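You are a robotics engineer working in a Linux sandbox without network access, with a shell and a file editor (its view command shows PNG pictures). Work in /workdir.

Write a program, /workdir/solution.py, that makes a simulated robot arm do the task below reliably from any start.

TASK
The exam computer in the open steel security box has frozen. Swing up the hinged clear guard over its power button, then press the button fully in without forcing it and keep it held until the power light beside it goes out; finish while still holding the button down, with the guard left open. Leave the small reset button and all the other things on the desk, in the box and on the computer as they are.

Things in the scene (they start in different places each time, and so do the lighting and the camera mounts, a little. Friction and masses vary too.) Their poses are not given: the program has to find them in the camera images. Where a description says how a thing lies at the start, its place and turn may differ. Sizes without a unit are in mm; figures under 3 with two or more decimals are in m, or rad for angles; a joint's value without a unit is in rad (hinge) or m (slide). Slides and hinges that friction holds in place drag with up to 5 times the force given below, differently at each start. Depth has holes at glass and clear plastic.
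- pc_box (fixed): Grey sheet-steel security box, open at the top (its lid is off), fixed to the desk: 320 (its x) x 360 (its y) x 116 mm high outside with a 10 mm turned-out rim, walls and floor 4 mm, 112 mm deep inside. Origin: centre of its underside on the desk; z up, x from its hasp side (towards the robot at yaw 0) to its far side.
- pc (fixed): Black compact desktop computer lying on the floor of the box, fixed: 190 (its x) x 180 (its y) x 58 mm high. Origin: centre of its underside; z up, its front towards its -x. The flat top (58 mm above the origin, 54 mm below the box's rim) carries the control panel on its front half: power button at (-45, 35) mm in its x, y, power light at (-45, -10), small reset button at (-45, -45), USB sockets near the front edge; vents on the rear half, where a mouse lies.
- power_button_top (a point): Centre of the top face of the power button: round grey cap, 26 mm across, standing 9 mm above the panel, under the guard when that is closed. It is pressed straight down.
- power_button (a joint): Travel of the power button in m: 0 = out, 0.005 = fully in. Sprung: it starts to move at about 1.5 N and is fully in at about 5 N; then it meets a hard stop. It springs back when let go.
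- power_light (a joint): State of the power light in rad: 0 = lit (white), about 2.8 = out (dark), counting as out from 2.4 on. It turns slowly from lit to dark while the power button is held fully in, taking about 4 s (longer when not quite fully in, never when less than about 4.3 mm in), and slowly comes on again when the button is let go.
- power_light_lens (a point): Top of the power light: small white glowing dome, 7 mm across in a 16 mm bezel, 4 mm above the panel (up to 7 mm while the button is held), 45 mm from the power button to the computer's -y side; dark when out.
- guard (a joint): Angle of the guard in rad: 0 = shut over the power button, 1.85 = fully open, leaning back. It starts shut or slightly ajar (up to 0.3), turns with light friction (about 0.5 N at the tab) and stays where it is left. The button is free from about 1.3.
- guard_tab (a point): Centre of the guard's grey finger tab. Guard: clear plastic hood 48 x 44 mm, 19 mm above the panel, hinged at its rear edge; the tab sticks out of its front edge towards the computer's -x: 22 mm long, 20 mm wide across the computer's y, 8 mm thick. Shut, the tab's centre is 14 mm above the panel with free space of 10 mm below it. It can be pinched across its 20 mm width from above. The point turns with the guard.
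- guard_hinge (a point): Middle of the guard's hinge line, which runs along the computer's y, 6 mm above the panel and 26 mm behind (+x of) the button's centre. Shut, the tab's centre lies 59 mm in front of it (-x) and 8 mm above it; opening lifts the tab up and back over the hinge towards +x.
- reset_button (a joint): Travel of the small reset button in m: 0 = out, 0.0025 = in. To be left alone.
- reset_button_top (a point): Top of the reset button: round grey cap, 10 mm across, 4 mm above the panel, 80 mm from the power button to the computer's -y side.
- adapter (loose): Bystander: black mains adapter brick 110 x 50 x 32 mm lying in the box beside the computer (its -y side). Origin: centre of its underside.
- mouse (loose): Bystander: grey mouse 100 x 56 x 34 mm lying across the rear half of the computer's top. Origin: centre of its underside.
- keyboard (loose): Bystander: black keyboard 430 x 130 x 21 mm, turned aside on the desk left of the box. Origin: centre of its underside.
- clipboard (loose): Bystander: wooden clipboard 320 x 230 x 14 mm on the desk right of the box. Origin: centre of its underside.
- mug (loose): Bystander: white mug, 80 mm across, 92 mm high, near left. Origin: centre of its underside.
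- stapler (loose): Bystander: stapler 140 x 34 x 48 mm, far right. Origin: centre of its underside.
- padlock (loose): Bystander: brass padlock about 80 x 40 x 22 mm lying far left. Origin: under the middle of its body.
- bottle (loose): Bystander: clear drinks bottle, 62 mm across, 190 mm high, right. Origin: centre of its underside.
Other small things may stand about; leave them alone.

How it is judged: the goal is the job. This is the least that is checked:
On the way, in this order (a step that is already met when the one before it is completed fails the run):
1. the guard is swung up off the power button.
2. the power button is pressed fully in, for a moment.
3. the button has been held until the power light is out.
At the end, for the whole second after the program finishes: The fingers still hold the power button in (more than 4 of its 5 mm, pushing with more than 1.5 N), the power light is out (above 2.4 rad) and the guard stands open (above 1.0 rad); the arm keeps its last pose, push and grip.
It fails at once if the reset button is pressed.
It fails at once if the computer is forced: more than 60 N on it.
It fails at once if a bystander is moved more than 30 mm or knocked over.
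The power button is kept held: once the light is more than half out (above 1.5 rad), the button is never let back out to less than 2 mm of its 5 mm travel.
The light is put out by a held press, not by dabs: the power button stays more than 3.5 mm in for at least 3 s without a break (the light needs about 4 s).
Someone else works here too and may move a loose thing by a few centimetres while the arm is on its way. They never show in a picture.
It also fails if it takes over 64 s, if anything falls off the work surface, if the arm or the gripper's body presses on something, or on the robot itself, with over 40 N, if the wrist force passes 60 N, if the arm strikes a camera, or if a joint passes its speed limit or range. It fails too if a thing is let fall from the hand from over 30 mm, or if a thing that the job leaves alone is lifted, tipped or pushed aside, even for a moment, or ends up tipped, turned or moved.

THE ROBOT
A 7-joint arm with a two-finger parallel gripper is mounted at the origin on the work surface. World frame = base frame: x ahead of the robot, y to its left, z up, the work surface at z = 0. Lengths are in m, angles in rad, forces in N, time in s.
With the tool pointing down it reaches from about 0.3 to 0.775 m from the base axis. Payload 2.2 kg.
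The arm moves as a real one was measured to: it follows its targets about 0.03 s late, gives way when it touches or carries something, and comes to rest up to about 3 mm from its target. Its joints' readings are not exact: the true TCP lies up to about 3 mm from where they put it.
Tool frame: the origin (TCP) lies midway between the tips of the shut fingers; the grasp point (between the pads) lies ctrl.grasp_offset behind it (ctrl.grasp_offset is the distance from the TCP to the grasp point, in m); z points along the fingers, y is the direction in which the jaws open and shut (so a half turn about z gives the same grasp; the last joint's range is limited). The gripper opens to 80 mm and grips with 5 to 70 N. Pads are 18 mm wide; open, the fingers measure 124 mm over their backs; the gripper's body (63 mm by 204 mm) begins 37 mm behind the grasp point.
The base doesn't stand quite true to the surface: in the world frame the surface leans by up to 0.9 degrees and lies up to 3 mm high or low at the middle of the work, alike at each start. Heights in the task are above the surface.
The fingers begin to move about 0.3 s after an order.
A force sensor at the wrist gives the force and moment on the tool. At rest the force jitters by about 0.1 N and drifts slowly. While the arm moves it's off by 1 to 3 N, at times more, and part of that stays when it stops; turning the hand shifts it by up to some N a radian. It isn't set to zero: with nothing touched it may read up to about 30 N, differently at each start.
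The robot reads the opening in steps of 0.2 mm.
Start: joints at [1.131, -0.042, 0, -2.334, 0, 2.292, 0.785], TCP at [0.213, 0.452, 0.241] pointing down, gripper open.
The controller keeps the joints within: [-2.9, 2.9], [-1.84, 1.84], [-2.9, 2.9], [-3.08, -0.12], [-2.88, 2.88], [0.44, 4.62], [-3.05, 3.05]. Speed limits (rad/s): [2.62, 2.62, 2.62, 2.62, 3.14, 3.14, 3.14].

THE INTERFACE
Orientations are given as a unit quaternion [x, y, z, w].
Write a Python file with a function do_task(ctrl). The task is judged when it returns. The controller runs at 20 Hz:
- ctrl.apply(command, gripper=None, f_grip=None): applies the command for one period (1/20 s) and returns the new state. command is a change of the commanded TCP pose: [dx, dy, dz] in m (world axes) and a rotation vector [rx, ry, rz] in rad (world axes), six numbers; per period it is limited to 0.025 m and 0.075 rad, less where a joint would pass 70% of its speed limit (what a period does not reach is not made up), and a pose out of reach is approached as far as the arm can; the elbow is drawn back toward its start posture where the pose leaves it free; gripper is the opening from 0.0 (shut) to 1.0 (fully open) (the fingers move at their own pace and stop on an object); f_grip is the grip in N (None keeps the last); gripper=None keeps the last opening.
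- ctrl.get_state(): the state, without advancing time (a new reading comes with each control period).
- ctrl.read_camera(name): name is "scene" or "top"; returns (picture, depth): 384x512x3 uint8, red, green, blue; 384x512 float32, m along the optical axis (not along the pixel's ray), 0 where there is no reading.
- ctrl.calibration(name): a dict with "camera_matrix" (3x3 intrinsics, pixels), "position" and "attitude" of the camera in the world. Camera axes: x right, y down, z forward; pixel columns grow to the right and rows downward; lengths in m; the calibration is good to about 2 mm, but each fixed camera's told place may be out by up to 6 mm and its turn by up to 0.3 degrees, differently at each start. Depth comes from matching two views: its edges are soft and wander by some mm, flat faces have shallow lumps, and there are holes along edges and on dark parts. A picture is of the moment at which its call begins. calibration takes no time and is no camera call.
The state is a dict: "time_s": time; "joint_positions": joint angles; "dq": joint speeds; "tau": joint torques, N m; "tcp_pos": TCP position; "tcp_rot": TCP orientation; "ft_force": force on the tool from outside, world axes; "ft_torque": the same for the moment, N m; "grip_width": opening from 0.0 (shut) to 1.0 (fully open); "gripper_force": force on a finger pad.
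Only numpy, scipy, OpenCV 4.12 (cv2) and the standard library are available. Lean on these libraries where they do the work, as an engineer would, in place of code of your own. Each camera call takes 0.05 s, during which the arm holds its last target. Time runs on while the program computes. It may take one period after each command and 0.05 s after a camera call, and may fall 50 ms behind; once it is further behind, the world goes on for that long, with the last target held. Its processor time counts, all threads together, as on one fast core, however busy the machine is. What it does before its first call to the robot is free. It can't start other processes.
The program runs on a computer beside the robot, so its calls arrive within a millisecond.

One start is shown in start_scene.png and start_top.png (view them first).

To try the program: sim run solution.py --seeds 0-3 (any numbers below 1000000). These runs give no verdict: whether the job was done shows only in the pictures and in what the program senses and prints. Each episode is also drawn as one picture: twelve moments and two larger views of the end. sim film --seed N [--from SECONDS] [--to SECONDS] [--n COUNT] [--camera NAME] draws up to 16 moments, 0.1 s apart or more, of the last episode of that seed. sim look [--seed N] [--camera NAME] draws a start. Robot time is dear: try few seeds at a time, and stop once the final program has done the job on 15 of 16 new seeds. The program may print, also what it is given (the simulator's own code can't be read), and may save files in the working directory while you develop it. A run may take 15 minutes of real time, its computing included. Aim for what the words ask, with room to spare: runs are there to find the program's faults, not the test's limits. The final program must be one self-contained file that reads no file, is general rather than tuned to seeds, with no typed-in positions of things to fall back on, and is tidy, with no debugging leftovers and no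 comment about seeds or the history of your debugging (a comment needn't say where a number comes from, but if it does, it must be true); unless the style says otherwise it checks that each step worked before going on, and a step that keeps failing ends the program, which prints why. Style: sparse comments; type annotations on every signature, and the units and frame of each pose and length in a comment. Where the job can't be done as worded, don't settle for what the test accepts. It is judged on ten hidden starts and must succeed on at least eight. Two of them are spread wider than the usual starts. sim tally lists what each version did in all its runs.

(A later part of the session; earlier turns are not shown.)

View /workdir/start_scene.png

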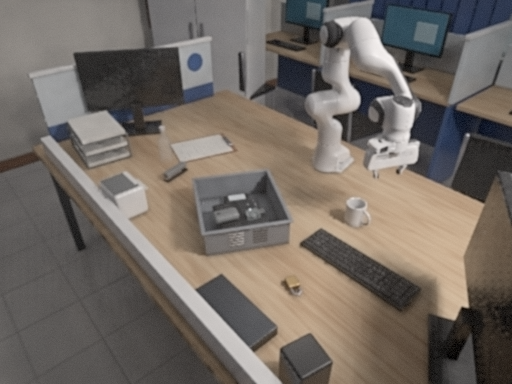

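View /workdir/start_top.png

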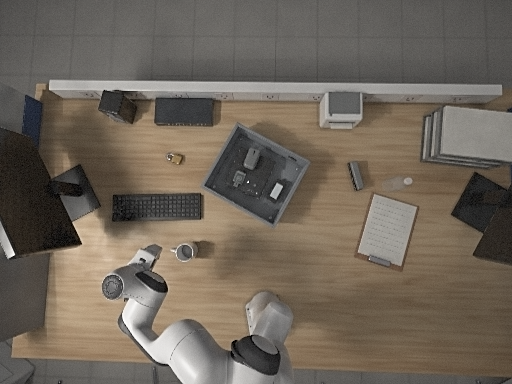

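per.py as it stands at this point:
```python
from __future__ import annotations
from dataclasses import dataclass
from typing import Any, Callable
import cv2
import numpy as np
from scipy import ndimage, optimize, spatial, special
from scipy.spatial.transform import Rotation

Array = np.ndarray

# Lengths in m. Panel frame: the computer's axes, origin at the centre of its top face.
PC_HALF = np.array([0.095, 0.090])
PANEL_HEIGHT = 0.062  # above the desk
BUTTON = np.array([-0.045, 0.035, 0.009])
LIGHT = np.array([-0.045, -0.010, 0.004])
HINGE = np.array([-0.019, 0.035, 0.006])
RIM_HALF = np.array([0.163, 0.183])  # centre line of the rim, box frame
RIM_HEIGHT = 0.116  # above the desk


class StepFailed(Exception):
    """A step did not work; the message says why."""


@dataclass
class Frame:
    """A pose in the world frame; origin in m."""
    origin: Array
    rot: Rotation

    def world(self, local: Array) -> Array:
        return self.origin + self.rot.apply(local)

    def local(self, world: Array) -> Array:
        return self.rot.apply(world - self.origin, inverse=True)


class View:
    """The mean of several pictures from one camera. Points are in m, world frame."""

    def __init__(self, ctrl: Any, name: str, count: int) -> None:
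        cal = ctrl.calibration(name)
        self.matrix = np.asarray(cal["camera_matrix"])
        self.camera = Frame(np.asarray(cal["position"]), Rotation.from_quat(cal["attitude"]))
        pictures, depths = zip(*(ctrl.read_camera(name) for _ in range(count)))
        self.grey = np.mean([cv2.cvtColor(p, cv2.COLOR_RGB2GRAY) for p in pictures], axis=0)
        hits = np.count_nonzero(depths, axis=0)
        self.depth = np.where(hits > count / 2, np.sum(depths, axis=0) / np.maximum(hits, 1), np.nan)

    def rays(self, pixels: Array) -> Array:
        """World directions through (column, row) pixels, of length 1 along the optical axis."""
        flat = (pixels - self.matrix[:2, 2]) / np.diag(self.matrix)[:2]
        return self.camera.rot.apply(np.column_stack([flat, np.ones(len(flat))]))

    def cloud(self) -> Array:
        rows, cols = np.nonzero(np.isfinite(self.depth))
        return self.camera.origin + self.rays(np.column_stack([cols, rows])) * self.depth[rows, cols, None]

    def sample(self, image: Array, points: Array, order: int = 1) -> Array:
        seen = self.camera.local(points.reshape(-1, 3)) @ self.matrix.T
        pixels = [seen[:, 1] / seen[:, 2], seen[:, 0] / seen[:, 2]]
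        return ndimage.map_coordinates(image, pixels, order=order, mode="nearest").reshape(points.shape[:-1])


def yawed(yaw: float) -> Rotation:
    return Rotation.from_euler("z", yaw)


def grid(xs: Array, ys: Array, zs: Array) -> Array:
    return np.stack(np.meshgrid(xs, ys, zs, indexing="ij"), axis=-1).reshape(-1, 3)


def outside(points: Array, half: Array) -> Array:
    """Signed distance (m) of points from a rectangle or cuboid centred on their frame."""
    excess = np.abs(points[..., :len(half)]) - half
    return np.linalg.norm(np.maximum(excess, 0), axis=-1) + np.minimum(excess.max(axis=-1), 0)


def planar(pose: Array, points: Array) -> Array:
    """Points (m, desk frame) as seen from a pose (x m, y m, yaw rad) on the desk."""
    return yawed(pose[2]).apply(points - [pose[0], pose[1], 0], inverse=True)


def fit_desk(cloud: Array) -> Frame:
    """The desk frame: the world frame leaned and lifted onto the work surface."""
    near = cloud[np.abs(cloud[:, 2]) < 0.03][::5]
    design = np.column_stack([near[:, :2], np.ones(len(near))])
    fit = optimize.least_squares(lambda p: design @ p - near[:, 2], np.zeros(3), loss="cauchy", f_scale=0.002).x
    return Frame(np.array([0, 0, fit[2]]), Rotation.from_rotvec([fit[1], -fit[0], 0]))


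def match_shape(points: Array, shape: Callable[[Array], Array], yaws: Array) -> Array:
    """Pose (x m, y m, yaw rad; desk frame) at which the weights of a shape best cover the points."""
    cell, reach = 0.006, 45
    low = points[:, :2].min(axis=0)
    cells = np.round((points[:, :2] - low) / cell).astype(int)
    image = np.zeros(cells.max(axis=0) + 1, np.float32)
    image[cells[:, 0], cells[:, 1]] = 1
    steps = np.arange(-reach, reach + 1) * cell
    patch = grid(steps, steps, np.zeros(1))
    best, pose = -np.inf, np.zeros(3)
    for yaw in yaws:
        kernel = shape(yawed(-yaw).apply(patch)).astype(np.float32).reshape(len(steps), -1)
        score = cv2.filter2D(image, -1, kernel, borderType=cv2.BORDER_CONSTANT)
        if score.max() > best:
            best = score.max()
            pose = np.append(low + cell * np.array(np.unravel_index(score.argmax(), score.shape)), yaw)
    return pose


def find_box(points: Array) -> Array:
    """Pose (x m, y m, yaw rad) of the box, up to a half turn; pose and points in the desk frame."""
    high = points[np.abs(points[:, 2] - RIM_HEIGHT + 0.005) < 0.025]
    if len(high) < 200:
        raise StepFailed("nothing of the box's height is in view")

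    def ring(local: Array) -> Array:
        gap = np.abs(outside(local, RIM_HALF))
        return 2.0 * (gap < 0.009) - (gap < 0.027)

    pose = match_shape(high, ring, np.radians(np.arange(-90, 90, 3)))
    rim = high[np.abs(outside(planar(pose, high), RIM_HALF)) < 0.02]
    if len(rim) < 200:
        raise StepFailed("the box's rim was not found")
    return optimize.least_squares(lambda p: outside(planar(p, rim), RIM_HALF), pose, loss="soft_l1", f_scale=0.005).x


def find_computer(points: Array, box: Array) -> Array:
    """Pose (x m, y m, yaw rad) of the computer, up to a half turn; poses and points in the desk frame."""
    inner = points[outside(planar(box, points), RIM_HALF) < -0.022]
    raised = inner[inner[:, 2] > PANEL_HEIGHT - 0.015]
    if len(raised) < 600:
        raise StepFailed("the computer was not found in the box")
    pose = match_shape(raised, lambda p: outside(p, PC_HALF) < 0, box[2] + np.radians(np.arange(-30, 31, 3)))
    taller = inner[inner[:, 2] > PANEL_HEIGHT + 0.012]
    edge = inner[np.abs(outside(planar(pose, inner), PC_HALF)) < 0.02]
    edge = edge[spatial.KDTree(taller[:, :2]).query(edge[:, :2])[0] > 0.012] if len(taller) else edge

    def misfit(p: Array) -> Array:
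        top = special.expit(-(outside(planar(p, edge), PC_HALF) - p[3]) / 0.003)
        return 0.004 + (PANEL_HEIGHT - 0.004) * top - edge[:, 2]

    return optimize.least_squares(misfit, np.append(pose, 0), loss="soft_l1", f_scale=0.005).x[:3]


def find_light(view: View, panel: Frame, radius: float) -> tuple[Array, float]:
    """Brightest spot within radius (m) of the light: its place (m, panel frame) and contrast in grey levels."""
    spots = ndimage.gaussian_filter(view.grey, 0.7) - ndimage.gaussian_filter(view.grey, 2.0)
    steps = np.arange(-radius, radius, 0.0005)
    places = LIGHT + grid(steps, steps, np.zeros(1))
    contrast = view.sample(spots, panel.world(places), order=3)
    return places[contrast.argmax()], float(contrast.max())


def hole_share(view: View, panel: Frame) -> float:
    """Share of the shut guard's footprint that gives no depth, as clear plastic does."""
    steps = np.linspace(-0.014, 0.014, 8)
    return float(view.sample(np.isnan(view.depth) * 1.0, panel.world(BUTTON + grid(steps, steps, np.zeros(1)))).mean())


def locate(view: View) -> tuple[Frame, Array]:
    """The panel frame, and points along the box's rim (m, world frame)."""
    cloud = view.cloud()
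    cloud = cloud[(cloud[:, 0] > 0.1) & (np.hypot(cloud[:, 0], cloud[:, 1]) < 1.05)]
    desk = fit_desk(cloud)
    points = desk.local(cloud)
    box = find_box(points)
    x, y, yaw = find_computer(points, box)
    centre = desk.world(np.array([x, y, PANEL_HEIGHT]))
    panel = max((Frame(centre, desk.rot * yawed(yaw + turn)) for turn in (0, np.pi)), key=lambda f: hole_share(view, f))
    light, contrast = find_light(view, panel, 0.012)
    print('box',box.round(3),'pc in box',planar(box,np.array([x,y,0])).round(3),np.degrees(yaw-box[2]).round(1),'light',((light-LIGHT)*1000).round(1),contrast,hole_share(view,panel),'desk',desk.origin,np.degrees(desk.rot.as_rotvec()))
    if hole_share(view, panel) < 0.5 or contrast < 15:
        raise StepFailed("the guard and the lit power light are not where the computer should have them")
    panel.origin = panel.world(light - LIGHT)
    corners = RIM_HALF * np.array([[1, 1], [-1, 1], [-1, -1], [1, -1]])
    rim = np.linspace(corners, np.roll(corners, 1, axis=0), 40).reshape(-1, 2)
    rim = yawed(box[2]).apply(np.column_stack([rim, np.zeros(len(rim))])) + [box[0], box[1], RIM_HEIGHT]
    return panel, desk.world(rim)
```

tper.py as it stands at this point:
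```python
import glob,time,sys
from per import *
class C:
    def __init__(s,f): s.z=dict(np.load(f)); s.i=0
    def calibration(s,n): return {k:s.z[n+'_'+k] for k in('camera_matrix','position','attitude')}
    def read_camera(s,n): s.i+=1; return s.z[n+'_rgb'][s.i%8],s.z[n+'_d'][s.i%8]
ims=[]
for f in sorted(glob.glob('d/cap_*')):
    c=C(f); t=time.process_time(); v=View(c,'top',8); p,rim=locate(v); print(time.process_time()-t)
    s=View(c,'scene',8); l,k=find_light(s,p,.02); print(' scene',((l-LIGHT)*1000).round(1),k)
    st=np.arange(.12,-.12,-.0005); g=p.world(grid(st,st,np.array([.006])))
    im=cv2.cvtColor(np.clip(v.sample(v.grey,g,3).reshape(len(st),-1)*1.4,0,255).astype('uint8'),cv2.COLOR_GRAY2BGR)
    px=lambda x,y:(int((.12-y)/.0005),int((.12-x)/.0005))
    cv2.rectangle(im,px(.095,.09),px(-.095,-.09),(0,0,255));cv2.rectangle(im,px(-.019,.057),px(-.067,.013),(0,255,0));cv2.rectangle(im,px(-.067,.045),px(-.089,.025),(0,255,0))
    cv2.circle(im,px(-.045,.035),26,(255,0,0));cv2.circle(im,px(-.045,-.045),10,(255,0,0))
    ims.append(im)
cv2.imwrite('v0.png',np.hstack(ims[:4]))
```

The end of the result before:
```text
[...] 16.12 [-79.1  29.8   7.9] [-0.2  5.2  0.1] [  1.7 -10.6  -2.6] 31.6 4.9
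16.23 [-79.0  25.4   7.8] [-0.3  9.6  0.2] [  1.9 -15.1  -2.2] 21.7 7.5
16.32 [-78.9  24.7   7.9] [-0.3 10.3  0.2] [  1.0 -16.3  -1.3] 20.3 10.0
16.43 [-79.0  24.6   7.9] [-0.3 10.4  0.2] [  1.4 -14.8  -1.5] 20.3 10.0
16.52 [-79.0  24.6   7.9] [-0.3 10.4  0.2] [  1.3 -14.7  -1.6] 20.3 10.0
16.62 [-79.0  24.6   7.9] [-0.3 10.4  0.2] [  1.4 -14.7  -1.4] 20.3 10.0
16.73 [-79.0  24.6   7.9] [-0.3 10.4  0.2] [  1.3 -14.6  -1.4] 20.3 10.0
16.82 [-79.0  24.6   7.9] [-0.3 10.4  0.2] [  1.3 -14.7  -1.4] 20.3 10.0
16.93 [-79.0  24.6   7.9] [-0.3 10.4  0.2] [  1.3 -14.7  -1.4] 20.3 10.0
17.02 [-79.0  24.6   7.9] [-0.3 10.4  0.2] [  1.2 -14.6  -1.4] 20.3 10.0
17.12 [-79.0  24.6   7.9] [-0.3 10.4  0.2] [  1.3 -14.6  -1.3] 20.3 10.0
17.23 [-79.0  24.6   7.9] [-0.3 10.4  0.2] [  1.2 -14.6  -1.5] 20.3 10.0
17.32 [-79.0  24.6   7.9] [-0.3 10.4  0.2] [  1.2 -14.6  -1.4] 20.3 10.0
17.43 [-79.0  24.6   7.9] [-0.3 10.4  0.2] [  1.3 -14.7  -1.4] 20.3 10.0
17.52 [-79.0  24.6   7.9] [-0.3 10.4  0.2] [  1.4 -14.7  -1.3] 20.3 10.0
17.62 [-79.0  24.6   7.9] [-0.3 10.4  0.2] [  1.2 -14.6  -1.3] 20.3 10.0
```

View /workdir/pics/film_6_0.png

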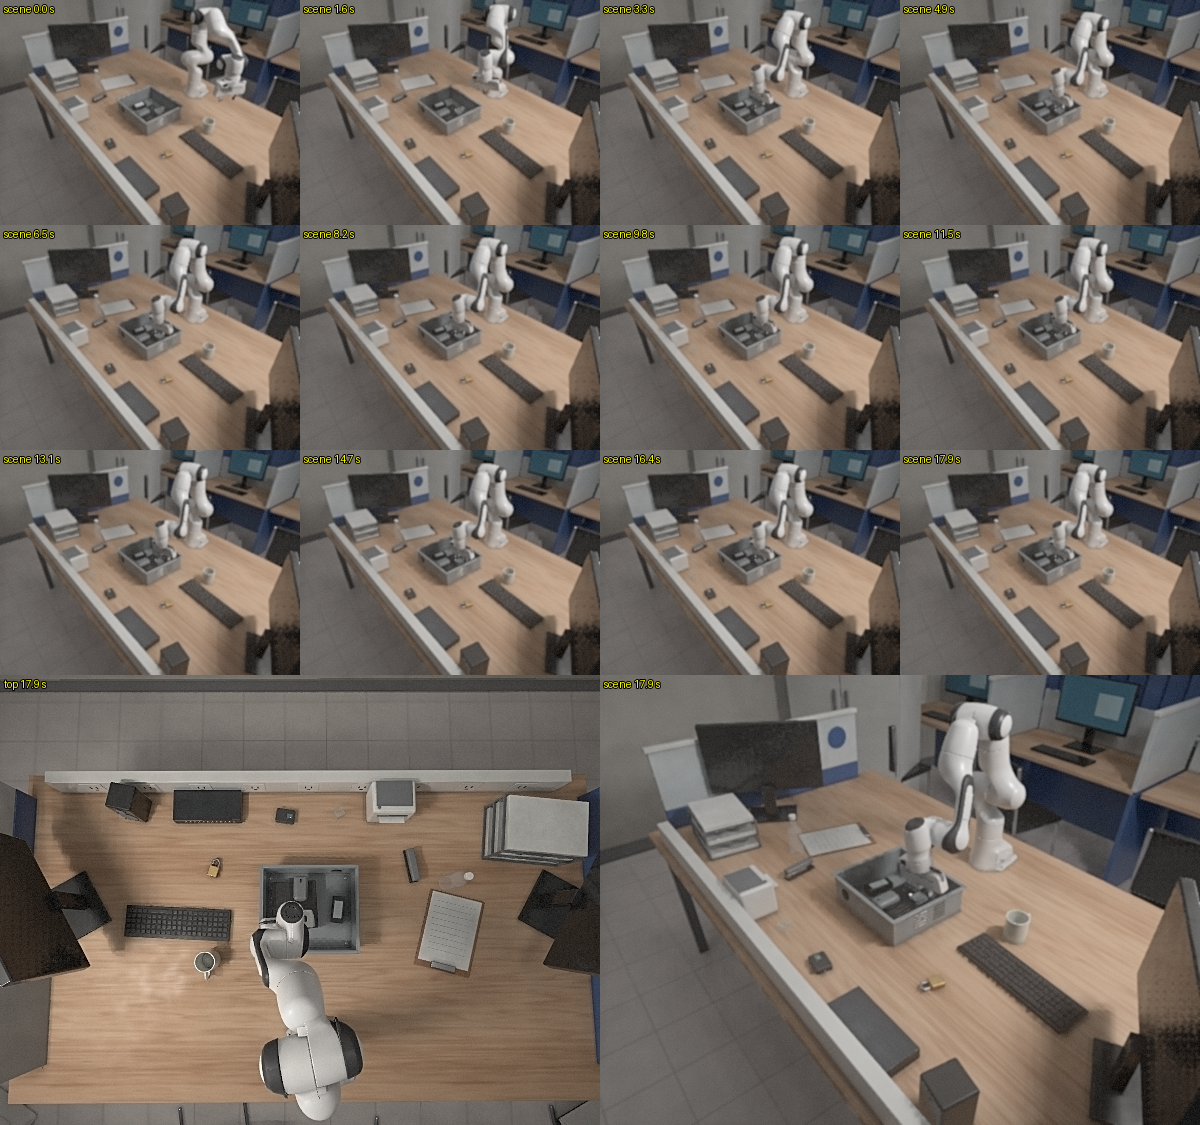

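```bash
cd /workdir; cat > srch.py <<'E'
from per import *
import itertools
obs=[]
for (px,py,dy) in itertools.product((.008,.024),(.043,.06),(-.11,.11)):
    c=(RIM_HALF-.007)*np.array([[1,1],[-1,1],[-1,-1],[1,-1]]); r=np.linspace(c,np.roll(c,1,0),40).reshape(-1,2)
    for k in (1,1.08):
      for z in (.054,.03): obs.append(planar(np.array([px,py,dy]),np.column_stack([r*k,np.full(len(r),z)])))
rim=np.vstack(obs); rim=rim[(rim[:,0]<.08)&(rim[:,1]>-.12)][::2]
pc=grid(np.linspace(-.095,.095,20),np.linspace(-.09,.09,19),[0.])
mouse=grid(np.linspace(0,.095,10),np.linspace(-.09,.04,14),[.034])
g=np.vstack([grid(np.linspace(-.048,0,8),np.linspace(-.022,.022,5),[-.006,.013]),grid([-.07,-.06],[-.01,.01],[.004])])
guard=HINGE+Rotation.from_euler('y',1.65).apply(g)
tcp=BUTTON-[0,0,.002]
res=[]
for yaw,roll,lean in itertools.product(range(-60,31,10),range(0,36,4),range(0,51,5)):
    R=Rotation.from_euler('yxz',[-lean,roll,yaw],degrees=True)
    def clr(p):
        l=R.apply(p-tcp,inverse=True)
        a=outside(l-[0,0,.0458+.04],np.array([.0315,.102,.04]))
        b=outside(np.column_stack([np.hypot(l[:,0],l[:,1]),l[:,2]-.21]),np.array([.05,.09]))
        return min(a.min(),b.min())
    c=[clr(p) for p in(rim,pc,mouse,guard)]
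    s=[clr(LIGHT+np.linspace(0,.4,60)[:,None]*np.array([dx,dy,1])) for dx,dy in((-.05,0),(-.15,-.05),(-.15,.15),(-.05,-.15),(-.2,0))]
    if min(c)>.005: res.append((min(s),yaw,roll,lean,np.round(np.array(c)*1e3),np.round(np.array(s)*1e3)))
res.sort(key=lambda r:-r[0])
for r in res[:25]: print(r)
print()
res.sort(key=lambda r:-r[4].min())
for r in res[:8]: print(r)
E
python3 srch.py
```

```text
(np.float64(-0.008798982099324233), -10, 20, 25, array([ 6.,  6., 46., 18.]), array([-2., -6., -7., -0., -9.]))
(np.float64(-0.010714802469153649), -20, 20, 20, array([ 8., 13., 44., 15.]), array([  0.,  -3., -10.,   2., -11.]))
(np.float64(-0.01775393904231446), -10, 16, 20, array([ 6., 14., 42., 13.]), array([ -6., -10., -15.,  -5., -18.]))
(np.float64(-0.018392152647423637), -30, 16, 15, array([ 9., 25., 38.,  7.]), array([  1.,  -3., -18.,   6., -12.]))
(np.float64(-0.019300846263609228), -10, 20, 20, array([11.,  8., 41., 13.]), array([ -6., -12., -12.,  -5., -19.]))
(np.float64(-0.019448165396862945), -30, 12, 15, array([ 7., 32., 36.,  7.]), array([  2.,  -1., -19.,   5.,  -7.]))
(np.float64(-0.02106047193978729), -20, 24, 15, array([11.,  6., 40., 11.]), array([ -5., -14., -12.,  -2., -21.]))
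(np.float64(-0.021284880678798343), 10, 16, 25, array([ 8.,  7., 17., 11.]), array([-14., -18., -18., -15., -21.]))
(np.float64(-0.021522112804850405), -20, 16, 15, array([ 9., 20., 39., 10.]), array([ -6., -11., -22.,  -2., -20.]))
(np.float64(-0.022449896368092755), -20, 20, 15, array([14., 13., 40., 10.]), array([ -6., -14., -18.,  -1., -22.]))
(np.float64(-0.026195969475709728), 0, 16, 20, array([ 9., 11., 31., 10.]), array([-13., -18., -18., -12., -26.]))
(np.float64(-0.028028495590807306), -10, 12, 15, array([ 6., 23., 37.,  8.]), array([-10., -15., -28.,  -9., -26.]))
(np.float64(-0.02971861336403855), -10, 16, 15, array([10., 16., 37.,  8.]), array([-12., -19., -24.,  -9., -30.]))
(np.float64(-0.030587413449549607), -10, 20, 15, array([15.,  9., 37.,  9.]), array([-13., -23., -20., -10., -31.]))
(np.float64(-0.03154066639733766), -20, 24, 10, array([19.,  7., 36.,  7.]), array([-14., -26., -18.,  -9., -32.]))
(np.float64(-0.03299820467168938), 10, 16, 20, array([11., 11., 12.,  6.]), array([-18., -27., -22., -19., -33.]))
(np.float64(-0.03524594859166974), 0, 20, 15, array([18.,  7., 26.,  5.]), array([-19., -31., -22., -17., -35.]))
(np.float64(-0.035380069166912595), -20, 20, 10, array([18., 14., 35.,  6.]), array([-16., -26., -24.,  -8., -35.]))
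(np.float64(-0.036029398303150335), 0, 12, 15, array([ 7., 21., 27.,  5.]), array([-17., -23., -30., -17., -36.]))
(np.float64(-0.03629395119301573), -20, 16, 10, array([13., 21., 35.,  5.]), array([-16., -23., -31.,  -6., -36.]))
(np.float64(-0.03881055158516157), 0, 16, 15, array([12., 14., 26.,  5.]), array([-19., -29., -25., -17., -39.]))

(np.float64(-0.022449896368092755), -20, 20, 15, array([14., 13., 40., 10.]), array([ -6., -14., -18.,  -1., -22.]))
(np.float64(-0.021522112804850405), -20, 16, 15, array([ 9., 20., 39., 10.]), array([ -6., -11., -22.,  -2., -20.]))
(np.float64(-0.026195969475709728), 0, 16, 20, array([ 9., 11., 31., 10.]), array([-13., -18., -18., -12., -26.]))
(np.float64(-0.030587413449549607), -10, 20, 15, array([15.,  9., 37.,  9.]), array([-13., -23., -20., -10., -31.]))
(np.float64(-0.010714802469153649), -20, 20, 20, array([ 8., 13., 44., 15.]), array([  0.,  -3., -10.,   2., -11.]))
(np.float64(-0.019300846263609228), -10, 20, 20, array([11.,  8., 41., 13.]), array([ -6., -12., -12.,  -5., -19.]))
(np.float64(-0.02971861336403855), -10, 16, 15, array([10., 16., 37.,  8.]), array([-12., -19., -24.,  -9., -30.]))
(np.float64(-0.018392152647423637), -30, 16, 15, array([ 9., 25., 38.,  7.]), array([  1.,  -3., -18.,   6., -12.]))
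```

```bash
cd /workdir; cat > solution.py <<'E'
"""Swing up the guard over the computer's power button and hold the button until the light is out.

The top camera finds the computer, the fingers refine its place by touch, pinch the guard's tab and
swing it open, and then press the button under force control.

Lengths are in m, angles in rad, forces in N and times in s. Frames:
  world  the robot's base frame
  desk   the world frame leaned and lifted onto the work surface
  panel  the computer's axes, with the origin at the centre of its top face
  hand   origin at the TCP, z from the fingertips towards the wrist, y along the jaws' travel
"""
from dataclasses import dataclass
from itertools import product
from typing import Any, Callable

import cv2
import numpy as np
from scipy import ndimage, optimize, spatial, special
from scipy.spatial.transform import Rotation

Array = np.ndarray

PERIOD = 0.05
ZERO = np.zeros(3)
X, Y, Z = np.eye(3)

# Heights above the desk and half sizes in the thing's own frame, m.
PANEL_HEIGHT = 0.062
PC_HALF = np.array([0.095, 0.090])
RIM_HEIGHT = 0.116
RIM_HALF = np.array([0.163, 0.183])  # to the rim's centre line
RIM_HALF_WIDTH = 0.007

# Panel frame, m, with the guard shut.
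BUTTON = np.array([-0.045, 0.035, 0.009])
LIGHT = np.array([-0.045, -0.010, 0.004])
RESET = np.array([-0.045, -0.045, 0.004])
HINGE = np.array([-0.019, 0.035, 0.006])
HOOD_FRONT = np.array([-0.067, 0.035, 0.019])  # middle of the hood's top front edge
TAB_END = np.array([-0.089, 0.035, 0.014])
PINCH = np.array([-0.0815, 0.035, 0.014])  # far enough out for the pads to miss the hood
TAB_WIDTH = 0.020
BUTTON_TRAVEL = 0.005
MOUSE_HEIGHT = 0.034

# Hand frame, m.
JAW_SPAN = 0.080
TIP_HALF = np.array([0.009, 0.006, 0.0])  # end face of the shut fingers
PAD_PIVOT = np.array([0.0, 0.0, 0.004])  # the tab turns between the pads about this point
BODY_CENTRE = np.array([0.0, 0.0, 0.086])
BODY_HALF = np.array([0.0315, 0.102, 0.040])
WRIST_CENTRE = 0.21  # along z
WRIST_HALF = np.array([0.05, 0.09])  # radius, half length
HAND_TO_TOOL = Rotation.from_euler("x", np.pi)

# Hand attitude in the panel frame at the guard: tilted so that the body clears the box's rim.
GUARD_ATTITUDE = Rotation.from_euler("yx", [10, 7], degrees=True)
OPEN_ANGLE = 1.70
TOUCH_FORCE = 6.0
HOLD_FORCE = 10.0
COLLISION_FORCE = 25.0
MIN_HOLD_TIME = 6.0
BLIND_HOLD_TIME = 9.0
MAX_HOLD_TIME = 12.0


class StepFailed(Exception):
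    """A step did not work; the message says why."""


@dataclass
class Frame:
    """A pose in the world frame, origin in m."""
    origin: Array
    rot: Rotation

    def world(self, local: Array) -> Array:
        return self.origin + self.rot.apply(local)

    def local(self, world: Array) -> Array:
        return self.rot.apply(world - self.origin, inverse=True)

    def shifted(self, local: Array) -> "Frame":
        return Frame(self.world(local), self.rot)


def yawed(yaw: float) -> Rotation:
    return Rotation.from_euler("z", yaw)


def grid(xs: Array, ys: Array, zs: Array) -> Array:
    return np.stack(np.meshgrid(xs, ys, zs, indexing="ij"), axis=-1).reshape(-1, 3)


def outside(points: Array, half: Array) -> Array:
    """Signed distance (m) of points from a rectangle or cuboid centred on their frame."""
    excess = np.abs(points[:, :len(half)]) - half
    return np.linalg.norm(np.maximum(excess, 0), axis=1) + np.minimum(excess.max(axis=1), 0)


def planar(pose: Array, points: Array) -> Array:
    """Points (m, desk frame) relative to a pose (x m, y m, yaw rad) in the desk frame."""
    return yawed(pose[2]).apply(points - [pose[0], pose[1], 0], inverse=True)


def swung(points: Array, angle: float) -> Array:
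    """Where points of the shut guard go when it opens to an angle (m, panel frame)."""
    return HINGE + Rotation.from_euler("y", angle).apply(points - HINGE)


def eased(duration: float) -> Array:
    """Shares from 0 to 1, a period apart, with a smooth start and stop."""
    share = np.linspace(0, 1, int(np.ceil(duration / PERIOD)) + 1)
    return share * share * (3 - 2 * share)


class View:
    """The mean of several pictures from one camera. Points are in m, world frame."""

    def __init__(self, ctrl: Any, name: str, count: int) -> None:
        cal = ctrl.calibration(name)
        self.matrix = np.asarray(cal["camera_matrix"])
        self.camera = Frame(np.asarray(cal["position"]), Rotation.from_quat(cal["attitude"]))
        pictures, depths = zip(*(ctrl.read_camera(name) for _ in range(count)))
        self.grey = np.mean([cv2.cvtColor(p, cv2.COLOR_RGB2GRAY) for p in pictures], axis=0)
        hits = np.count_nonzero(depths, axis=0)
        self.depth = np.where(hits > count / 2, np.sum(depths, axis=0) / np.maximum(hits, 1), np.nan)

    def cloud(self) -> Array:
        rows, cols = np.nonzero(np.isfinite(self.depth))
        rays = np.column_stack([cols, rows, np.ones(len(rows))]) @ np.linalg.inv(self.matrix).T
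        return self.camera.world(rays * self.depth[rows, cols, None])

    def sample(self, image: Array, points: Array, order: int = 1) -> Array:
        seen = self.camera.local(points) @ self.matrix.T
        pixels = [seen[:, 1] / seen[:, 2], seen[:, 0] / seen[:, 2]]
        return ndimage.map_coordinates(image, pixels, order=order, mode="nearest")


@dataclass
class Scene:
    """What the top camera found."""
    panel: Frame
    rim: Array  # points on the rim's inner and outer edges; m, panel frame
    camera: Array  # m, panel frame
    lit: float  # contrast of the lit power light, grey levels


def fit_desk(cloud: Array) -> Frame:
    """The desk frame, from points in the world frame (m)."""
    near = cloud[np.abs(cloud[:, 2]) < 0.03][::5]
    design = np.column_stack([near[:, :2], np.ones(len(near))])
    fit = optimize.least_squares(lambda p: design @ p - near[:, 2], ZERO, loss="cauchy", f_scale=0.002).x
    return Frame(fit[2] * Z, Rotation.from_rotvec([fit[1], -fit[0], 0]))


def match_shape(points: Array, shape: Callable[[Array], Array], yaws: Array) -> Array:
    """Pose (x m, y m, yaw rad) at which a shape's weights best cover the points; desk frame."""
    cell = 0.006
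    low = points[:, :2].min(axis=0)
    cells = np.round((points[:, :2] - low) / cell).astype(int)
    image = np.zeros(cells.max(axis=0) + 1, np.float32)
    image[cells[:, 0], cells[:, 1]] = 1
    steps = np.arange(-45, 46) * cell
    patch = grid(steps, steps, np.zeros(1))
    best, pose = -np.inf, ZERO
    for yaw in yaws:
        kernel = shape(yawed(-yaw).apply(patch)).astype(np.float32).reshape(len(steps), -1)
        score = cv2.filter2D(image, -1, kernel, borderType=cv2.BORDER_CONSTANT)
        if score.max() > best:
            best = score.max()
            pose = np.append(low + cell * np.array(np.unravel_index(score.argmax(), score.shape)), yaw)
    return pose


def find_box(points: Array) -> Array:
    """The box's pose (x m, y m, yaw rad), up to a half turn; pose and points in the desk frame."""
    high = points[np.abs(points[:, 2] - RIM_HEIGHT + 0.005) < 0.025]
    if len(high) < 200:
        raise StepFailed("nothing of the box's height is in view")

    def ring(local: Array) -> Array:
        gap = np.abs(outside(local, RIM_HALF))
        return 2.0 * (gap < 0.009) - (gap < 0.027)

    pose = match_shape(high, ring, np.radians(np.arange(-90, 90, 3)))
    rim = high[np.abs(outside(planar(pose, high), RIM_HALF)) < 0.02]
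    if len(rim) < 200:
        raise StepFailed("the box's rim was not found")
    return optimize.least_squares(lambda p: outside(planar(p, rim), RIM_HALF), pose,
                                  loss="soft_l1", f_scale=0.005).x


def find_computer(points: Array, box: Array) -> Array:
    """The computer's pose (x m, y m, yaw rad), up to a half turn; poses and points in the desk frame."""
    inner = points[outside(planar(box, points), RIM_HALF) < -0.022]
    raised = inner[inner[:, 2] > PANEL_HEIGHT - 0.015]
    if len(raised) < 600:
        raise StepFailed("the computer was not found in the box")
    pose = match_shape(raised, lambda p: outside(p, PC_HALF) < 0, box[2] + np.radians(np.arange(-30, 31, 3)))
    edge = inner[np.abs(outside(planar(pose, inner), PC_HALF)) < 0.02]
    on_top = inner[inner[:, 2] > PANEL_HEIGHT + 0.012]
    edge = edge[spatial.KDTree(on_top[:, :2]).query(edge[:, :2])[0] > 0.012]

    def misfit(p: Array) -> Array:
        """Height error (m) of a soft-edged block at pose p[:3], grown by p[3]."""
        return PANEL_HEIGHT * special.expit((p[3] - outside(planar(p, edge), PC_HALF)) / 0.003) - edge[:, 2]

    return optimize.least_squares(misfit, np.append(pose, 0), loss="soft_l1", f_scale=0.005).x[:3]


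def find_light(view: View, panel: Frame, radius: float) -> tuple[Array, float]:
    """The brightest spot within radius (m) of the light: its place (m, panel frame) and its contrast."""
    spots = cv2.GaussianBlur(view.grey, None, 0.7) - cv2.GaussianBlur(view.grey, None, 2.0)
    steps = np.arange(-radius, radius, 0.0005)
    places = LIGHT + grid(steps, steps, np.zeros(1))
    contrast = view.sample(spots, panel.world(places), order=3)
    return places[contrast.argmax()], float(contrast.max())


def clear_share(view: View, panel: Frame) -> float:
    """Share of the area over the power button that gives no depth, as the clear guard does."""
    steps = np.linspace(-0.014, 0.014, 8)
    area = panel.world(BUTTON + grid(steps, steps, np.zeros(1)))
    return float(view.sample(np.isnan(view.depth).astype(float), area).mean())


def rim_points(box: Array) -> Array:
    """Points (m) on the rim's edges for a box pose (x m, y m, yaw rad); desk frame."""
    signs = np.array([[1, 1], [-1, 1], [-1, -1], [1, -1]])
    loops = [signs * (RIM_HALF + side * RIM_HALF_WIDTH) for side in (-1, 1)]
    flat = np.vstack([np.linspace(c, np.roll(c, 1, axis=0), 30).reshape(-1, 2) for c in loops])
    return yawed(box[2]).apply(np.pad(flat, ((0, 0), (0, 1)))) + [box[0], box[1], RIM_HEIGHT]


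def survey(ctrl: Any) -> Scene:
    view = View(ctrl, "top", 10)
    cloud = view.cloud()
    cloud = cloud[(cloud[:, 0] > 0.1) & (np.hypot(cloud[:, 0], cloud[:, 1]) < 1.05)]
    desk = fit_desk(cloud)
    points = desk.local(cloud)
    box = find_box(points)
    x, y, yaw = find_computer(points, box)
    centre = desk.world(np.array([x, y, PANEL_HEIGHT]))
    both_ways = [Frame(centre, desk.rot * yawed(yaw + turn)) for turn in (0, np.pi)]
    panel = max(both_ways, key=lambda frame: clear_share(view, frame))
    light, lit = find_light(view, panel, 0.012)
    if clear_share(view, panel) < 0.5 or lit < 20:
        raise StepFailed("the guard and the lit power light are not where the computer should have them")
    panel = panel.shifted(light - LIGHT)
    return Scene(panel, panel.local(desk.world(rim_points(box))), panel.local(view.camera.origin), lit)


class Arm:
    """Moves the hand in the panel frame: positions in m, speeds in m/s, forces in N."""

    def __init__(self, ctrl: Any, panel: Frame) -> None:
        self.ctrl = ctrl
        self.panel = panel
        self.state = ctrl.get_state()
        self.world_target = np.array(self.state["tcp_pos"])
        self.world_rot = Rotation.from_quat(self.state["tcp_rot"])
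        self.bias = np.array(self.state["ft_force"])

    @property
    def pos(self) -> Array:
        return self.panel.local(self.state["tcp_pos"])

    @property
    def target(self) -> Array:
        return self.panel.local(self.world_target)

    @property
    def force(self) -> Array:
        return self.panel.rot.apply(self.state["ft_force"] - self.bias, inverse=True)

    @property
    def gap(self) -> float:
        return self.state["grip_width"] * JAW_SPAN

    def step(self, shift: Array = ZERO, world_turn: Array = ZERO,
             gap: float | None = None, grip: float | None = None) -> None:
        world_shift = self.panel.rot.apply(shift)
        self.state = self.ctrl.apply(np.concatenate([world_shift, world_turn]),
                                     gripper=None if gap is None else gap / JAW_SPAN, f_grip=grip)
        self.world_target = self.world_target + world_shift
        self.world_rot = Rotation.from_rotvec(world_turn) * self.world_rot
        if np.linalg.norm(self.force) > COLLISION_FORCE:
            self.ctrl.apply(np.concatenate([self.state["tcp_pos"] - self.world_target, ZERO]))
            raise Collision(f"the hand met {np.linalg.norm(self.force):.0f} N at {self.pos.round(3)} m on the panel")

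    def wait(self, duration: float) -> None:
        for _ in range(round(duration / PERIOD)):
            self.step()

    def tare(self) -> None:
        self.wait(0.2)
        readings = []
        for _ in range(4):
            self.step()
            readings.append(self.state["ft_force"])
        self.bias = np.mean(readings, axis=0)

    def move(self, goal: Array, speed: float, attitude: Rotation | None = None) -> None:
        """A straight move of the TCP, turning the hand to an attitude in the panel frame if given."""
        shift, turn = goal - self.target, ZERO
        if attitude is not None:
            turn = (self.panel.rot * attitude * HAND_TO_TOOL * self.world_rot.inv()).as_rotvec()
        duration = 1.5 * max(np.linalg.norm(shift) / speed, np.linalg.norm(turn) / 0.9, 0.25)
        for share in np.diff(eased(duration)):
            self.step(shift * share, turn * share)

    def settle(self, goal: Array) -> None:
        """Take out what is left of the distance to a goal after a move."""
        for _ in range(8):
            self.step(np.clip(0.25 * (goal - self.pos), -0.001, 0.001))
        if np.linalg.norm(goal - self.pos) > 0.004:
            raise StepFailed(f"the arm stopped {np.linalg.norm(goal - self.pos) * 1000:.0f} mm short of its goal")

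    def set_gap(self, gap: float, grip: float) -> None:
        self.step(gap=gap, grip=grip)
        for _ in range(40):
            if abs(self.gap - gap) < 0.0015:
                return
            self.step()
        raise StepFailed(f"the fingers stopped {self.gap * 1000:.0f} mm apart, not {gap * 1000:.0f} mm")

    def touch(self, direction: Array, reach: float, what: str) -> Array:
        """Creep along a direction until something resists; returns the TCP's position there."""
        self.tare()
        advance = 0.012 * PERIOD
        for _ in range(round(reach / advance)):
            self.step(direction * advance)
            if -self.force @ direction > TOUCH_FORCE:
                self.step()
                return self.pos
        raise StepFailed(f"the fingers did not meet {what}")


class Collision(Exception):
    """The hand ran into something; nothing is tried again after this."""


def tip_corner(attitude: Rotation, direction: Array) -> Array:
    """Offset (m, panel frame) from the TCP to the fingertip corner that leads in a direction."""
    return attitude.apply(TIP_HALF * np.sign(attitude.apply(direction, inverse=True)))


def feel_for_guard(arm: Arm) -> None:
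    """Correct the panel frame's z on the guard's top, which also seats the guard, and its x on the tab."""
    arm.set_gap(0.010, 40)  # a wider feeler, still too narrow for the tab to slip through
    arm.move(np.append(arm.target[:2], max(arm.target[2], 0.05)), 0.08)
    arm.move(HOOD_FRONT + 0.031 * Z, 0.15)
    top = arm.touch(-Z, 0.050, "the guard's top") + tip_corner(GUARD_ATTITUDE, -Z)
    if abs(top[2] - HOOD_FRONT[2]) > 0.013:
        raise StepFailed("what the fingers met is not at the height of the guard's top")
    arm.panel = arm.panel.shifted((top[2] - HOOD_FRONT[2]) * Z)

    start = TAB_END - 0.025 * X - 0.003 * Z
    arm.move(HOOD_FRONT + 0.011 * Z, 0.06)
    arm.move(start + 0.019 * Z, 0.1)
    arm.move(start, 0.05)
    arm.settle(start)
    end = arm.touch(X, 0.036, "the end of the guard's tab") + tip_corner(GUARD_ATTITUDE, X)
    arm.panel = arm.panel.shifted((end[0] + 0.001 - TAB_END[0]) * X)
    arm.move(start + 0.008 * X, 0.05)


def pinch_pose(angle: float) -> Array:
    """TCP position (m, panel frame) for holding the tab at a guard angle."""
    return swung(PINCH, angle) - GUARD_ATTITUDE.apply(PAD_PIVOT)


def give_way(force: Array) -> Array:
    """Shift per period (m) that yields to a force (N), ignoring the sensor's noise."""
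    size = np.linalg.norm(force)
    return force / max(size, 1e-9) * np.clip(0.00012 * (size - 1.0), 0, 0.001)


def holds_tab(arm: Arm) -> bool:
    return abs(arm.gap - TAB_WIDTH) < 0.004


def pinch_tab(arm: Arm, angle: float) -> None:
    """Close on the tab while yielding sideways, and correct the panel frame's y from where that ends."""
    wide = 0.058
    arm.set_gap(wide, 10)
    arm.move(pinch_pose(angle), 0.05)
    arm.settle(pinch_pose(angle))
    arm.tare()
    for gap in np.arange(wide, 0.008, -0.001):
        arm.step(give_way(arm.force * Y), gap=gap)
    arm.step(gap=0.0, grip=15)
    for _ in range(10):
        arm.step(give_way(arm.force * Y))
    if not holds_tab(arm):
        raise StepFailed(f"the fingers closed to {arm.gap * 1000:.0f} mm, which is not the tab's width")
    arm.panel = arm.panel.shifted((arm.pos - pinch_pose(angle)) * Y)


def swing_guard(arm: Arm, start: float) -> float:
    """Lead the tab round the hinge; returns the last angle at which it was still held."""
    angles = start + (OPEN_ANGLE - start) * eased(max(2.4 * (OPEN_ANGLE - start), 0.5))
    for last, angle in zip(angles, angles[1:]):
        tangent = Rotation.from_euler("y", angle).apply(Z)
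        across = arm.force - (arm.force @ tangent) * tangent
        arm.step(pinch_pose(angle) - pinch_pose(last) + give_way(across))
        if not holds_tab(arm):
            return max(last - 0.2, 0.0)
    arm.wait(0.2)
    if np.linalg.norm(arm.pos - pinch_pose(OPEN_ANGLE)) > 0.010:
        raise StepFailed("the guard did not follow the arc round its hinge")
    return OPEN_ANGLE


def open_guard(arm: Arm) -> None:
    angle = 0.0
    for _ in range(3):
        pinch_tab(arm, angle)
        angle = swing_guard(arm, angle)
        if angle == OPEN_ANGLE:
            arm.set_gap(0.040, 10)
            arm.move(arm.target + 0.030 * Z, 0.08)
            return
    raise StepFailed("the tab kept slipping from the fingers")


def press_pose(attitude: Rotation) -> Array:
    """TCP position (m, panel frame) that puts the lowest fingertip corner near the button's centre."""
    corner = tip_corner(attitude, -Z)
    return BUTTON - corner * [0.7, 0.7, 1.0]


def hand_distance(points: Array, tcp: Array, attitude: Rotation) -> float:
    """Least distance (m) from points to the gripper's body and the wrist; all in the panel frame."""
    local = attitude.apply(points - tcp, inverse=True)
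    axial = np.column_stack([np.hypot(local[:, 0], local[:, 1]), local[:, 2] - WRIST_CENTRE])
    return float(min(outside(local - BODY_CENTRE, BODY_HALF).min(), outside(axial, WRIST_HALF).min()))


def choose_press_attitude(scene: Scene) -> Rotation:
    """A hand attitude (panel frame) that clears everything and best leaves the light in the camera's view."""
    hood = grid(np.linspace(HOOD_FRONT[0], HINGE[0], 6), HINGE[1] + np.linspace(-0.022, 0.022, 5), np.zeros(1))
    tab = TAB_END + grid(np.array([0, 0.011]), np.array([-0.01, 0, 0.01]), np.array([-0.004]))
    across = np.linspace(-PC_HALF[1], PC_HALF[1], 13)
    obstacles = np.vstack([
        scene.rim, scene.rim - 0.025 * Z, RESET, LIGHT,
        swung(np.vstack([hood, tab]), OPEN_ANGLE - 0.1),
        grid(np.linspace(-PC_HALF[0], 0, 8), across, np.zeros(1)),
        grid(np.array([-0.02, 0.01]), across[:8], np.array([MOUSE_HEIGHT])),  # allows for a moved mouse
    ])
    obstacles = obstacles[np.linalg.norm(obstacles - BUTTON, axis=1) < 0.18]
    sight_line = np.linspace(LIGHT, LIGHT + 0.3 * (scene.camera - LIGHT), 60)

    def rate(attitude: Rotation) -> tuple[float, float, float]:
        tcp = press_pose(attitude) - BUTTON_TRAVEL * Z
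        room = hand_distance(obstacles, tcp, attitude)
        return min(room, 0.010), min(hand_distance(sight_line, tcp, attitude), 0.012), room

    options = product(range(-30, -9, 5), range(8, 25, 4), range(-40, 11, 5))
    best = max((Rotation.from_euler("yxz", angles, degrees=True) for angles in options), key=rate)
    if rate(best)[0] < 0.004:
        raise StepFailed("there is no room for the hand over the power button")
    return best


def press_button(arm: Arm, attitude: Rotation) -> None:
    """Push the button to its stop, checking that it is where it should be and that it gave way."""
    contact = press_pose(attitude)
    arm.step(gap=0.0, grip=60)
    arm.move(np.append(contact[:2], arm.target[2]), 0.1, attitude)
    arm.set_gap(0.0, 60)
    arm.move(contact + 0.008 * Z, 0.08)
    arm.settle(contact + 0.008 * Z)
    arm.tare()
    first_touch = None
    while arm.force[2] < HOLD_FORCE - 1:
        if arm.target[2] < contact[2] - 0.018:
            raise StepFailed("the fingers did not meet the power button")
        arm.step(np.append(0.1 * (contact - arm.pos)[:2] * (first_touch is None), -0.006 * PERIOD))
        if arm.force[2] < 1.2:
            first_touch = None
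        elif first_touch is None:
            first_touch = arm.pos[2]
    travel = 0.0 if first_touch is None else first_touch - arm.pos[2]
    if travel < 0.6 * BUTTON_TRAVEL or abs(arm.pos[2] - contact[2] + BUTTON_TRAVEL) > 0.005:
        arm.move(contact + 0.110 * Z, 0.08)
        raise StepFailed(f"what the fingers pressed gave {travel * 1000:.1f} mm and is not the power button")


def hold_until_dark(arm: Arm, scene: Scene) -> str:
    """Keep the push steady until the light is out; returns how that was established."""
    def brightness() -> float:
        return find_light(View(arm.ctrl, "top", 2), scene.panel, 0.003)[1] / scene.lit

    begin, depth = arm.state["time_s"], arm.pos[2]
    visible = brightness() > 0.5
    dark_looks = 0
    while arm.state["time_s"] - begin < MAX_HOLD_TIME:
        for _ in range(8):
            arm.step(np.clip(0.00005 * (arm.force[2] - HOLD_FORCE), -0.0002, 0.0001) * Z)
        if abs(arm.pos[2] - depth) > 0.002:
            raise StepFailed("the fingers slipped on the power button")
        held = arm.state["time_s"] - begin
        dark_looks = dark_looks + 1 if brightness() < 0.25 else 0
        if visible and dark_looks >= 3 and held > MIN_HOLD_TIME:
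            return f"the light was seen to go out; the button has been at its stop for {held:.1f} s"
        if not visible and held > BLIND_HOLD_TIME:
            return f"the arm hides the light, so it was not seen; the button has been at its stop for {held:.1f} s"
    raise StepFailed("the power light stayed on while the button was held")


def with_retry(action: Callable[[], Any], tries: int) -> Any:
    for _ in range(tries - 1):
        try:
            return action()
        except StepFailed as failure:
            print(f"Trying again: {failure}")
    return action()


def do_task(ctrl: Any) -> None:
    try:
        scene = with_retry(lambda: survey(ctrl), 3)
        attitude = choose_press_attitude(scene)
        arm = Arm(ctrl, scene.panel)
        arm.move(HOOD_FRONT + 0.19 * Z, 0.4, GUARD_ATTITUDE)
        with_retry(lambda: feel_for_guard(arm), 2)
        open_guard(arm)
        with_retry(lambda: press_button(arm, attitude), 2)
        print(f"Done: {hold_until_dark(arm, scene)}.")
    except (StepFailed, Collision) as failure:
        print(f"Stopped: {failure}.")
E
cat > mk.sh <<'E'
# development wrapper: the solution plus logging
cat solution.py logc.py > dev.py
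cat >> dev.py <<'F'
_do=do_task
def _wrap(name,post):
    f=globals()[name]
    def g(*a):
        r=f(*a); post(a,r); return r
    globals()[name]=g
def do_task(c):
    L=Log(c); S={}
    def s(a,r): S['s']=r; L.extra['panel']=(r.panel.origin,r.panel.rot.as_quat()); L.extra['seen']=L.extra['panel']; print('at',r.panel.origin.round(3),'yaw',r.panel.rot.as_euler('xyz',degrees=True)[2].round(1),'lit',round(r.lit)); View(L,'scene',3)
    _wrap('survey',s)
    _wrap('choose_press_attitude',lambda a,r:print('att',r.as_euler('yxz',degrees=True).round()))
    def p(a,r):
        arm=a[0]; L.extra['panel']=(arm.panel.origin,arm.panel.rot.as_quat()); print('t %.1f pinch corr'%arm.state['time_s'],(S['s'].panel.local(arm.panel.origin)*1e3).round(1),'gap %.1f'%(arm.gap*1e3),arm.force.round(1))
    _wrap('pinch_tab',p)
    _wrap('swing_guard',lambda a,r:print('t %.1f swing'%a[0].state['time_s'],r,((a[0].pos-pinch_pose(r))*1e3).round(1),'gap %.1f'%(a[0].gap*1e3),a[0].force.round(1)))
    def pb(a,r): print('t %.1f press'%a[0].state['time_s'],((a[0].pos-press_pose(a[1]))*1e3).round(1),a[0].force.round(1),a[0].state['joint_positions'].round(2)); View(L,'scene',2); S['a']=a[0]; S['n']=len(L.pics)
    _wrap('press_button',pb)
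    b=[]
    _wrap('find_light',lambda a,r:b.append(r[1]))
    try: _do(L)
    finally:
        print('light',(np.array(b[1:])/b[0]).round(2).tolist())
        View(L,'scene',3); View(L,'top',3)
        if 'a' in S: S['a'].wait(1); print('end force',S['a'].force.round(1))
        L.save()
F
E
sh mk.sh; sim run dev.py --seeds 0-2
```

```text
seed 0: ran (39.27 s, 0.32 s of it while the program computed)
  peaks (forces smoothed over 0.04 s; joint_speed as a share of its limit): {'wrist_N': 10.51, 'joint_speed': 0.73}
  printed:
    at [0.514 0.062 0.059] yaw 3.4 lit 114
    att [-25.  20. -25.]
    t 18.5 pinch corr [-4.7 -2.8 -0.4] gap 20.1 [-0.4 -1.2 -0.4]
    t 22.8 swing 1.7 [-1.9 -0.4  1.6] gap 20.3 [-2.3 -0.   1.1]
    t 30.3 press [ 0.3 -0.  -5.4] [-3.7  0.1  9.1] [ 1.12  0.46 -0.75 -2.43  2.21  2.9  -0.47]
    Done: the light was seen to go out; the button has been at its stop for 6.1 s.
    light [0.93, 0.47, -0.05, -0.04, -0.04, -0.04, -0.04, -0.04, -0.04, -0.05, -0.04, -0.04, -0.05]
    end force [-3.7 -0.2  9.8]
    log 44158
seed 1: ran (40.28 s, 0.23 s of it while the program computed)
  peaks (forces smoothed over 0.04 s; joint_speed as a share of its limit): {'wrist_N': 13.41, 'joint_speed': 0.53}
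  printed:
    at [0.62  0.163 0.06 ] yaw 20.4 lit 123
    att [-30.  20. -20.]
    t 19.1 pinch corr [  1.7 -11.8  -2.8] gap 20.1 [ 1.6 -1.4 -1.3]
    t 23.4 swing 1.7 [-1.5 -0.5  0.5] gap 20.5 [-3.6  0.2  1.4]
    t 31.4 press [-0.2 -0.1 -5.6] [-5.1  0.1  9.7] [-0.12  0.61  0.36 -2.34 -0.08  3.5   1.08]
    Done: the light was seen to go out; the button has been at its stop for 6.1 s.
    light [0.62, 0.08, -0.05, -0.04, -0.05, -0.04, -0.04, -0.04, -0.04, -0.04, -0.04, -0.04, -0.04]
    end force [-6.  -0.3 10. ]
    log 42418
seed 2: ran (40.97 s, 0.22 s of it while the program computed)
  peaks (forces smoothed over 0.04 s; joint_speed as a share of its limit): {'wrist_N': 11.96, 'joint_speed': 0.64}
  printed:
    at [ 0.596 -0.1    0.062] yaw -48.7 lit 93
    att [-25.  20. -20.]
    t 20.3 pinch corr [-2.4 -7.7 -0.9] gap 20.1 [-1.3 -1.1  0.7]
    t 24.6 swing 1.7 [-2.3 -0.3  0.9] gap 20.3 [-3.6 -0.1  1.6]
    t 32.1 press [-0.2  0.1 -4.9] [-4.1 -2.9  9.4] [ 0.64  0.64 -0.67 -2.34 -0.05  3.31  2.28]
    Done: the light was seen to go out; the button has been at its stop for 6.1 s.
    light [0.92, 0.15, -0.11, -0.11, -0.12, -0.11, -0.13, -0.13, -0.11, -0.12, -0.11, -0.16, -0.15]
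    end force [-4.  -2.5 10.1]
    log 43563
seed 0 drawn, picture: /workdir/pics/film_9_0.png
seed 1 drawn, picture: /workdir/pics/film_9_1.png
seed 2 drawn, picture: /workdir/pics/film_9_2.png
3 run
```

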